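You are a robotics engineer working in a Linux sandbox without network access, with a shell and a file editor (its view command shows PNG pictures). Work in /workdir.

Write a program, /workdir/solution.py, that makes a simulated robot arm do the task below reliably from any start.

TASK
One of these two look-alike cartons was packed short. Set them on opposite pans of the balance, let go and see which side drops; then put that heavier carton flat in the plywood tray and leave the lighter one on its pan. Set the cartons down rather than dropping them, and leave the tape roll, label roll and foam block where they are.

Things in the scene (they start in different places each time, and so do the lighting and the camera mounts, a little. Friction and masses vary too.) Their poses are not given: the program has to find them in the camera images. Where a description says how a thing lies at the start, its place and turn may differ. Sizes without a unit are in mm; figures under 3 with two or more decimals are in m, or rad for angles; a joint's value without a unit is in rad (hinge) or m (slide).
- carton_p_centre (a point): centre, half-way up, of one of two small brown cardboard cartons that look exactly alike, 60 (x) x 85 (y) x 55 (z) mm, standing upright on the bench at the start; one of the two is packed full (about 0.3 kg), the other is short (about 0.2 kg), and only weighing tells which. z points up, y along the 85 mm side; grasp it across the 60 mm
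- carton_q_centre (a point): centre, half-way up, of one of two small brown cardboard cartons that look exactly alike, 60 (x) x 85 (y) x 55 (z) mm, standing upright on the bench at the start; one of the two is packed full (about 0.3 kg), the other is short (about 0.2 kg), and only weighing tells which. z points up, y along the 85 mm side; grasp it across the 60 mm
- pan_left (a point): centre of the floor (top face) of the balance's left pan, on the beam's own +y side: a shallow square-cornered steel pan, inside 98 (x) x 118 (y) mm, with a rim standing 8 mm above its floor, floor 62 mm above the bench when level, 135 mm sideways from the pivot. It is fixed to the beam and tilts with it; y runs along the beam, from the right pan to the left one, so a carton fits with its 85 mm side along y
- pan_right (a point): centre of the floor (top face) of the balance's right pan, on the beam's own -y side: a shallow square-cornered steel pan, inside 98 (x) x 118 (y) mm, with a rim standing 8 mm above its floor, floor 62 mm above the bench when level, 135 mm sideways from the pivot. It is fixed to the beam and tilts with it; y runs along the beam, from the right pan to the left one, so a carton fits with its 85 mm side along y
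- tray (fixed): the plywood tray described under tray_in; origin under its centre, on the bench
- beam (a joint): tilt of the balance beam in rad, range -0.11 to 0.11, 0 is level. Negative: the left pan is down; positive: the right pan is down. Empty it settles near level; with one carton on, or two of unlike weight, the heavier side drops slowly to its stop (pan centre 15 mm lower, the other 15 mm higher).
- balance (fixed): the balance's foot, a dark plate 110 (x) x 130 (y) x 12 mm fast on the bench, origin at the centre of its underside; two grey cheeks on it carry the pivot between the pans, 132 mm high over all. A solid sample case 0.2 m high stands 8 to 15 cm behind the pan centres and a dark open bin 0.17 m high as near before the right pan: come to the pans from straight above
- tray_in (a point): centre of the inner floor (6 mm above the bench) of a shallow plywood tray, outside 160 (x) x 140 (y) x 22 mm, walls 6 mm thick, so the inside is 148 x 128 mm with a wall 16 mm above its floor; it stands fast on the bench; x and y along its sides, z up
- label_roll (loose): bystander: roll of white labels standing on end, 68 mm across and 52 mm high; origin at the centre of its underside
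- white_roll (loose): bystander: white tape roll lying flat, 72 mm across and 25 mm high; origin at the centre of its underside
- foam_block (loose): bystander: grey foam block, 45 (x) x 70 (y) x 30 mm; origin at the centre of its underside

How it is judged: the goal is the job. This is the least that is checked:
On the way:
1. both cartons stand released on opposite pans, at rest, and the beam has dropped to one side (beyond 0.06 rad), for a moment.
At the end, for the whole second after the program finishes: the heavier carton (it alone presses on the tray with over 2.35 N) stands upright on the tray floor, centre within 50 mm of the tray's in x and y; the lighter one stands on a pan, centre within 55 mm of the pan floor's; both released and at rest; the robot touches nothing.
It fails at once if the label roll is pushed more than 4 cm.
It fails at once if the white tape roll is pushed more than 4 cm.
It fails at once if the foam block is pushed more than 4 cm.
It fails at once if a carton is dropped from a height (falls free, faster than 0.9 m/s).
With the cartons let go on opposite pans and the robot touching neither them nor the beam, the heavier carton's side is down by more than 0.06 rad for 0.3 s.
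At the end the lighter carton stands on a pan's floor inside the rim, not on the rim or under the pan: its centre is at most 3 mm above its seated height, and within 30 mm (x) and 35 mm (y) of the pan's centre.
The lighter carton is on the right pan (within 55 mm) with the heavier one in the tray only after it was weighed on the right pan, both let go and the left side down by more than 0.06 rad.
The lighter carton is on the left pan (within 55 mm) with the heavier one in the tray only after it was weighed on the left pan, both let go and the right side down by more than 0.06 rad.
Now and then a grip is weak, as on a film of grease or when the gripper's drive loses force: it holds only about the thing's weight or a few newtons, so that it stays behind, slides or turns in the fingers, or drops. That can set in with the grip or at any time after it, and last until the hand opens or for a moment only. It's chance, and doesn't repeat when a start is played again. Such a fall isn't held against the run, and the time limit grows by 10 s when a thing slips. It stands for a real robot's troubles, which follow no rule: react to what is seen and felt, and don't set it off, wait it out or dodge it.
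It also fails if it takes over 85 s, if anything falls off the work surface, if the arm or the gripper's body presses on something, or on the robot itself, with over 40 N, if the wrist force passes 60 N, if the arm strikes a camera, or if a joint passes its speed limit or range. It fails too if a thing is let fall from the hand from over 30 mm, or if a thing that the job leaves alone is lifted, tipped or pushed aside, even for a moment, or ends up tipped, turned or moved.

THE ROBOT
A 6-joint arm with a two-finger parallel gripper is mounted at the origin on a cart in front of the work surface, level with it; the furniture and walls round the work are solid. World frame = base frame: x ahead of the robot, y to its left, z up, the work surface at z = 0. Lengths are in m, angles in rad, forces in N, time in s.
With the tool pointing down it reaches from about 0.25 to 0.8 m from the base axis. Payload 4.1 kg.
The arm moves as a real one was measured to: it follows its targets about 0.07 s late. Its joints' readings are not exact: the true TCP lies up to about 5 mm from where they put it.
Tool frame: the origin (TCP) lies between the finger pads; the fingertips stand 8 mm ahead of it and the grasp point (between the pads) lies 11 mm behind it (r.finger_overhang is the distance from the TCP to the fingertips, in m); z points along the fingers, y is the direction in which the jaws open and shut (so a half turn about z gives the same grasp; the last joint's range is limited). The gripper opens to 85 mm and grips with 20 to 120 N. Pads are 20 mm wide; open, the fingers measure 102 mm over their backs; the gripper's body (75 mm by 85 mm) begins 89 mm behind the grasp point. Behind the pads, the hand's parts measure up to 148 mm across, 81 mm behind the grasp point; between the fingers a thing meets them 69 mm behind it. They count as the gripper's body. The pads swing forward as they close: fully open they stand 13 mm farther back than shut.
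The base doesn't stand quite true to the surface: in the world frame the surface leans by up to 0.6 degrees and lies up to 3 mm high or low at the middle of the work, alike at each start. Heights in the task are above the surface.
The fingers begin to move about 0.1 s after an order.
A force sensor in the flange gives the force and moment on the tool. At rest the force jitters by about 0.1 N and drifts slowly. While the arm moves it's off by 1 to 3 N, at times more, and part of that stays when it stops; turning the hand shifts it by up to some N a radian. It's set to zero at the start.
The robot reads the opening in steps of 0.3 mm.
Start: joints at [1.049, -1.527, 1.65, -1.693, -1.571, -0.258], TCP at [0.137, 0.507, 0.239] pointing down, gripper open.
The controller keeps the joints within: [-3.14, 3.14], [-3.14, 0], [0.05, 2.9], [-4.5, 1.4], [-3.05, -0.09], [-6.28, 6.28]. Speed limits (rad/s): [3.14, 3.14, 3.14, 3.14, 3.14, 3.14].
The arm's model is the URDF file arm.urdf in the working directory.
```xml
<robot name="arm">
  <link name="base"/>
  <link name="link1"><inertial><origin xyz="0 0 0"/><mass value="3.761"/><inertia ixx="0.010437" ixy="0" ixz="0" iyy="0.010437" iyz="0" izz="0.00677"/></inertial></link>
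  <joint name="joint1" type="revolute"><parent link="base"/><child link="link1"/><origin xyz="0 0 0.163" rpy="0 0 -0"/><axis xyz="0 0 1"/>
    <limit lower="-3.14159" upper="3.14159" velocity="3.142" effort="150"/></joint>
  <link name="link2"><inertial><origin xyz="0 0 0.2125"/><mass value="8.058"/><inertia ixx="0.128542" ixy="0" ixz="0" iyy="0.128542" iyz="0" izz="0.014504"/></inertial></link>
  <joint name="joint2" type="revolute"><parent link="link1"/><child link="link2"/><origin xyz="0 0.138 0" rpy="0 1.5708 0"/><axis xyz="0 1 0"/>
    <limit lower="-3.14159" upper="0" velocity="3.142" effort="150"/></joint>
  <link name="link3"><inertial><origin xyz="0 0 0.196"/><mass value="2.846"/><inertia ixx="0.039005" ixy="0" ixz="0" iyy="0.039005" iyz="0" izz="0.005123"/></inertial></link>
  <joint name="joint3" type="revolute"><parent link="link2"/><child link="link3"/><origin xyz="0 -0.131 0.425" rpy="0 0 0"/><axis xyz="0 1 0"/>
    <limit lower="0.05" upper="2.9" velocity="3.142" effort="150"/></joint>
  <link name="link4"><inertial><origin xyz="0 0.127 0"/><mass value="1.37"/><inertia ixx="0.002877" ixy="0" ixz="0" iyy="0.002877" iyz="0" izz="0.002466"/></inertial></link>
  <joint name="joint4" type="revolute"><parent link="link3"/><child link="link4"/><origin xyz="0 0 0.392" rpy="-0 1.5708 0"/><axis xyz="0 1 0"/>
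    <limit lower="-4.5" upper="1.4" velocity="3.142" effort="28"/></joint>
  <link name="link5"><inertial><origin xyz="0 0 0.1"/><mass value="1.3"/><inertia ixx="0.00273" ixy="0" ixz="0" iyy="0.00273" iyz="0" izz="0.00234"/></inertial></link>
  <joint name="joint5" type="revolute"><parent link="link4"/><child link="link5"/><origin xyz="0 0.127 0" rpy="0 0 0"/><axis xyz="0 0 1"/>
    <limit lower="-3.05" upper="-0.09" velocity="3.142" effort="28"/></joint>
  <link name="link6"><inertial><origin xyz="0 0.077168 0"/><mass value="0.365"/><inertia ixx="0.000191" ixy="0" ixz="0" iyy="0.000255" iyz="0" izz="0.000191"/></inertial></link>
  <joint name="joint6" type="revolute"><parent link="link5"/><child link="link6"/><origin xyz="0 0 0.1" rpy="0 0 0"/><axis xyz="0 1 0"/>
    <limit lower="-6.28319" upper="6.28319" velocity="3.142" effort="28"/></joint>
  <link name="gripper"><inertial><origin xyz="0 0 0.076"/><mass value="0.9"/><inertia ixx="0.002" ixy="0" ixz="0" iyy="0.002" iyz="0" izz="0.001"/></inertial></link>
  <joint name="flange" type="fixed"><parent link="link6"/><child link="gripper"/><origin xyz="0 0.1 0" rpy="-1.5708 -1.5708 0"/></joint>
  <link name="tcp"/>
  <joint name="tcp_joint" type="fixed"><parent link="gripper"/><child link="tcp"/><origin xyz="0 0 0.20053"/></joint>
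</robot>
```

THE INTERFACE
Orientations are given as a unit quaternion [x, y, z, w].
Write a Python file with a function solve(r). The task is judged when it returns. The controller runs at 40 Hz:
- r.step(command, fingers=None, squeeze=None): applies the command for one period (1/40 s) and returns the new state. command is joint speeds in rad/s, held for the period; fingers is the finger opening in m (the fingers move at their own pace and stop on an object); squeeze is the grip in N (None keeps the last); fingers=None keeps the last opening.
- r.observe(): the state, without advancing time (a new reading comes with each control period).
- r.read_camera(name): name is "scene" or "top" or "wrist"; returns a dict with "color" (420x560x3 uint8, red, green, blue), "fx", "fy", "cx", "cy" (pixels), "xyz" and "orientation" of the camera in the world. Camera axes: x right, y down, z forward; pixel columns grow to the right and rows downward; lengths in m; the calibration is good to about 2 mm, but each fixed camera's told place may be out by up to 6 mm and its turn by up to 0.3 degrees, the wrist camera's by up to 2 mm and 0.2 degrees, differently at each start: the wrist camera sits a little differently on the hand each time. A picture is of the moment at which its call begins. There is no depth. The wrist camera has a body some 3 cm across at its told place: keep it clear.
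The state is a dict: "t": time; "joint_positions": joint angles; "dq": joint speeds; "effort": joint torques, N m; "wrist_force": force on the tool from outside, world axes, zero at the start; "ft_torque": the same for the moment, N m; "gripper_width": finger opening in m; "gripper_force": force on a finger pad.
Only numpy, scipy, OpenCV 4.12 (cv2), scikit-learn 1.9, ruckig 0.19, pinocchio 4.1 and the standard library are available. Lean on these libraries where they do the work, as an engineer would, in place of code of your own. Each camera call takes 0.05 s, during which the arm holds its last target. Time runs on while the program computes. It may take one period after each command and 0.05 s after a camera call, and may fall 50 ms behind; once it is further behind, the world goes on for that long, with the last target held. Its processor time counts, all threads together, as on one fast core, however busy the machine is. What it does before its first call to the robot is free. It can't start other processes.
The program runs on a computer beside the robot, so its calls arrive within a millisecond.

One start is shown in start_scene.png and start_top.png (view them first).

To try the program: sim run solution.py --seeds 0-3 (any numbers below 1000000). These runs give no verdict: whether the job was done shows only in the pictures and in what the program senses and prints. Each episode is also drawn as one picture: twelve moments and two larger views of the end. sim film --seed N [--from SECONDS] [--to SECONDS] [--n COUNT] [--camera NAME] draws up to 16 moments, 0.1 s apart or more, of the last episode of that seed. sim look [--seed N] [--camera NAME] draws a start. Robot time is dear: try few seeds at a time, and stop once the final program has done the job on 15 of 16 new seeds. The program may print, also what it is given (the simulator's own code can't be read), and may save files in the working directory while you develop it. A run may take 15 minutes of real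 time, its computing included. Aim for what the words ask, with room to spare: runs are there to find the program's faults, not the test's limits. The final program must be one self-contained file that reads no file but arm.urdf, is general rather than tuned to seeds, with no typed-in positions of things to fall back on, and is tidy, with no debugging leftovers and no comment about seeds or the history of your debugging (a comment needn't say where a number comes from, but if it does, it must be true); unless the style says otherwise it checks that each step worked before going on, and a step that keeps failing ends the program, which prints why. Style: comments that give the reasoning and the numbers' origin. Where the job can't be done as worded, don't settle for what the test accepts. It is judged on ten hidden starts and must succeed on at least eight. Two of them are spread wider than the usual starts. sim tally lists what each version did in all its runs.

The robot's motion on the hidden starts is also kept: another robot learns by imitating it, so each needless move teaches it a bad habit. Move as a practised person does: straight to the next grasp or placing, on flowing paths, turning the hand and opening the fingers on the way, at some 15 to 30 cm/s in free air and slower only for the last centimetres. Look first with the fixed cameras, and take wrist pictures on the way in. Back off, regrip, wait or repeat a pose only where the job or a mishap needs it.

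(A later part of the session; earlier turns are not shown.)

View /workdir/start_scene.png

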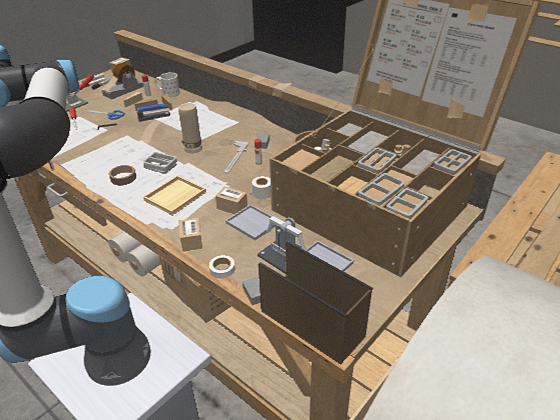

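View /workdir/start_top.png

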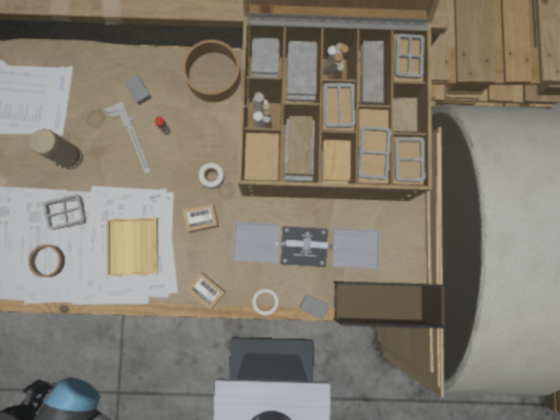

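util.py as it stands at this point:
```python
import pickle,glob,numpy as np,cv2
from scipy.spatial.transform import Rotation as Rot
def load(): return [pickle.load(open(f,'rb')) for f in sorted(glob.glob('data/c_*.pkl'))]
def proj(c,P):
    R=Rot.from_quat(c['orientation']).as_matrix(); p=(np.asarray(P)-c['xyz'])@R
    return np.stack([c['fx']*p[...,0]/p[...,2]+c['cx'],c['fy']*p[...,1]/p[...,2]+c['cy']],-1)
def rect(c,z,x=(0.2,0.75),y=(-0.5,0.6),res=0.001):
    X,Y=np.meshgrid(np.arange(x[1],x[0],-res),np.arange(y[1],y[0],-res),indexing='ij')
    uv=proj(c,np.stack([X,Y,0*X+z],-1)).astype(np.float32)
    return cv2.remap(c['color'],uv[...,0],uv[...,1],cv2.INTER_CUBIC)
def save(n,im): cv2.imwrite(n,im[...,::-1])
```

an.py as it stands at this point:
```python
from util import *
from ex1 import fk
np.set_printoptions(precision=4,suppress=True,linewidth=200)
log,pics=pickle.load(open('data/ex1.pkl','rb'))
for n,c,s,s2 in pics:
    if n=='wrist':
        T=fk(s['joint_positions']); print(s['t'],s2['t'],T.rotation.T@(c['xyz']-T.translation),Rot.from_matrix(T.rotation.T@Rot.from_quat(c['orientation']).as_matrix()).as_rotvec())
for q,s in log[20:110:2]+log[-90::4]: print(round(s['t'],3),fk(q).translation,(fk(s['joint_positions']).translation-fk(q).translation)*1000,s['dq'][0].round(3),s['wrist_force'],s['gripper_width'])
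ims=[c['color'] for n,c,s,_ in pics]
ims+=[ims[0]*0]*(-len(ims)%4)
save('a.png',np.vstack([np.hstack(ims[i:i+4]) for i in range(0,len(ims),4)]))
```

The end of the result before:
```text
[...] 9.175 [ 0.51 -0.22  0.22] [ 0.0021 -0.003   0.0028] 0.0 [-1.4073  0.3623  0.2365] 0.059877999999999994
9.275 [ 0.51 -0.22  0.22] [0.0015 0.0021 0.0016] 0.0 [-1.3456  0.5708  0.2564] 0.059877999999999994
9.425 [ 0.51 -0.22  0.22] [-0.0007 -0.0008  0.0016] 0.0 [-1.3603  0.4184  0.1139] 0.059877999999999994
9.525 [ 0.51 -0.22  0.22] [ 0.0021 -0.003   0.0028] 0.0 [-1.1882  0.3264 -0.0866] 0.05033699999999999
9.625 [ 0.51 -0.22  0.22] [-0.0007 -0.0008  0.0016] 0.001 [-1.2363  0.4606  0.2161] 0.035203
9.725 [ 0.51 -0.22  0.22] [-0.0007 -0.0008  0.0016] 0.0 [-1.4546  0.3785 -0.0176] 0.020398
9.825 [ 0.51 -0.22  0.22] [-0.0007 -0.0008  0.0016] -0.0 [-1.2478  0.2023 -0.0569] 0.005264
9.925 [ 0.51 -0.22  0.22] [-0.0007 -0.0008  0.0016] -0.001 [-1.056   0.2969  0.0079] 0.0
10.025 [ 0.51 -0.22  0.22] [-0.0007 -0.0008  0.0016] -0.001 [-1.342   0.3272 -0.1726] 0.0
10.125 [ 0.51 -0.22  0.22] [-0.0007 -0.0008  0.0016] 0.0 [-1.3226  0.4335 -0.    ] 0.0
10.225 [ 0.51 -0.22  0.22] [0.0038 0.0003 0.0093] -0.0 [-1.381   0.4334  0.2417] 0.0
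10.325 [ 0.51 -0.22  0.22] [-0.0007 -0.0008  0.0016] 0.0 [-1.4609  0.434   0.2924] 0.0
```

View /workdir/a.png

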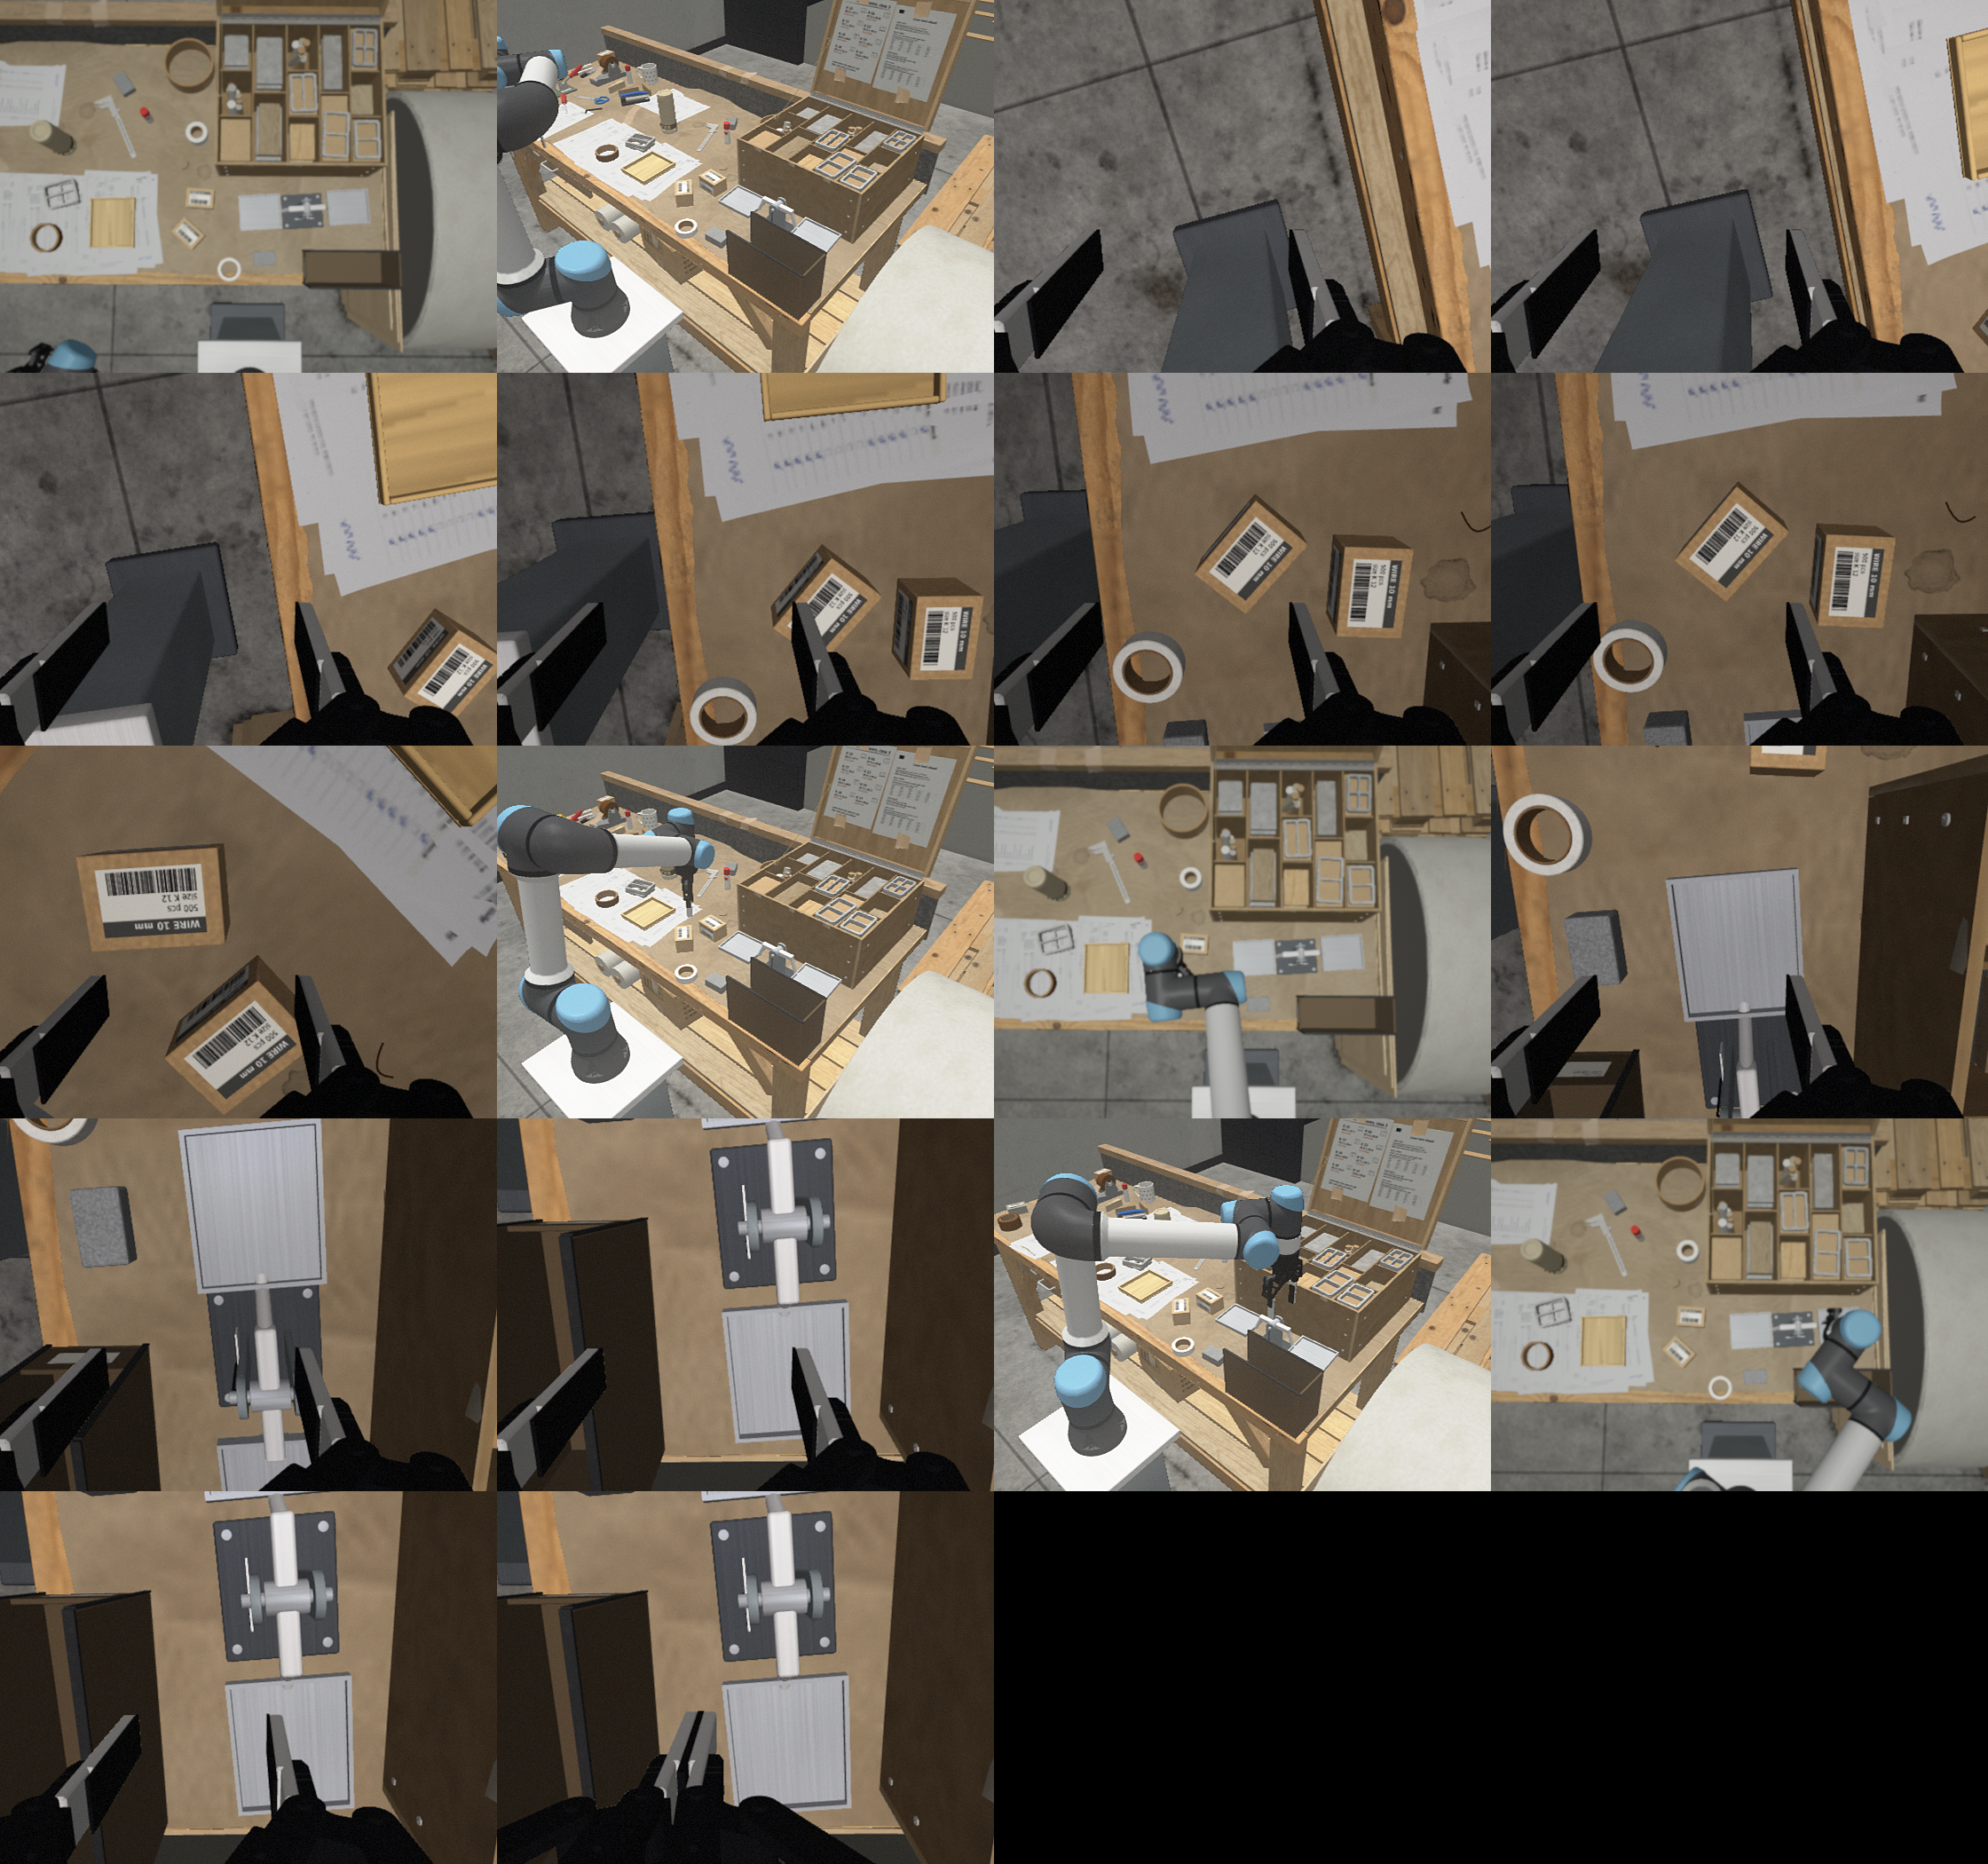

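```bash
cd /workdir; cat > an.py <<'E'
from util import *
log,pics=pickle.load(open('data/ex1.pkl','rb'))
c=pics[8][1]
a=rect(c,0.055,x=(0.40,0.62),y=(0.08,0.30),res=0.00025)
b=rect(pics[12][1],0.07,x=(0.42,0.64),y=(-0.2,0.02),res=0.00025)
c2=cv2.resize(pics[9][1]['color'][180:290,190:300],(880,880),interpolation=cv2.INTER_CUBIC)
d=cv2.resize(pics[14][1]['color'][170:280,250:360],(880,880),interpolation=cv2.INTER_CUBIC)
save('a.png',np.vstack([np.hstack([a[:880,:880],b[:880,:880]]),np.hstack([cv2.resize(pics[5][1]['color'][160:380,300:520],(880,880),interpolation=cv2.INTER_CUBIC),d])]))
E
python3 an.py
```

View /workdir/a.png

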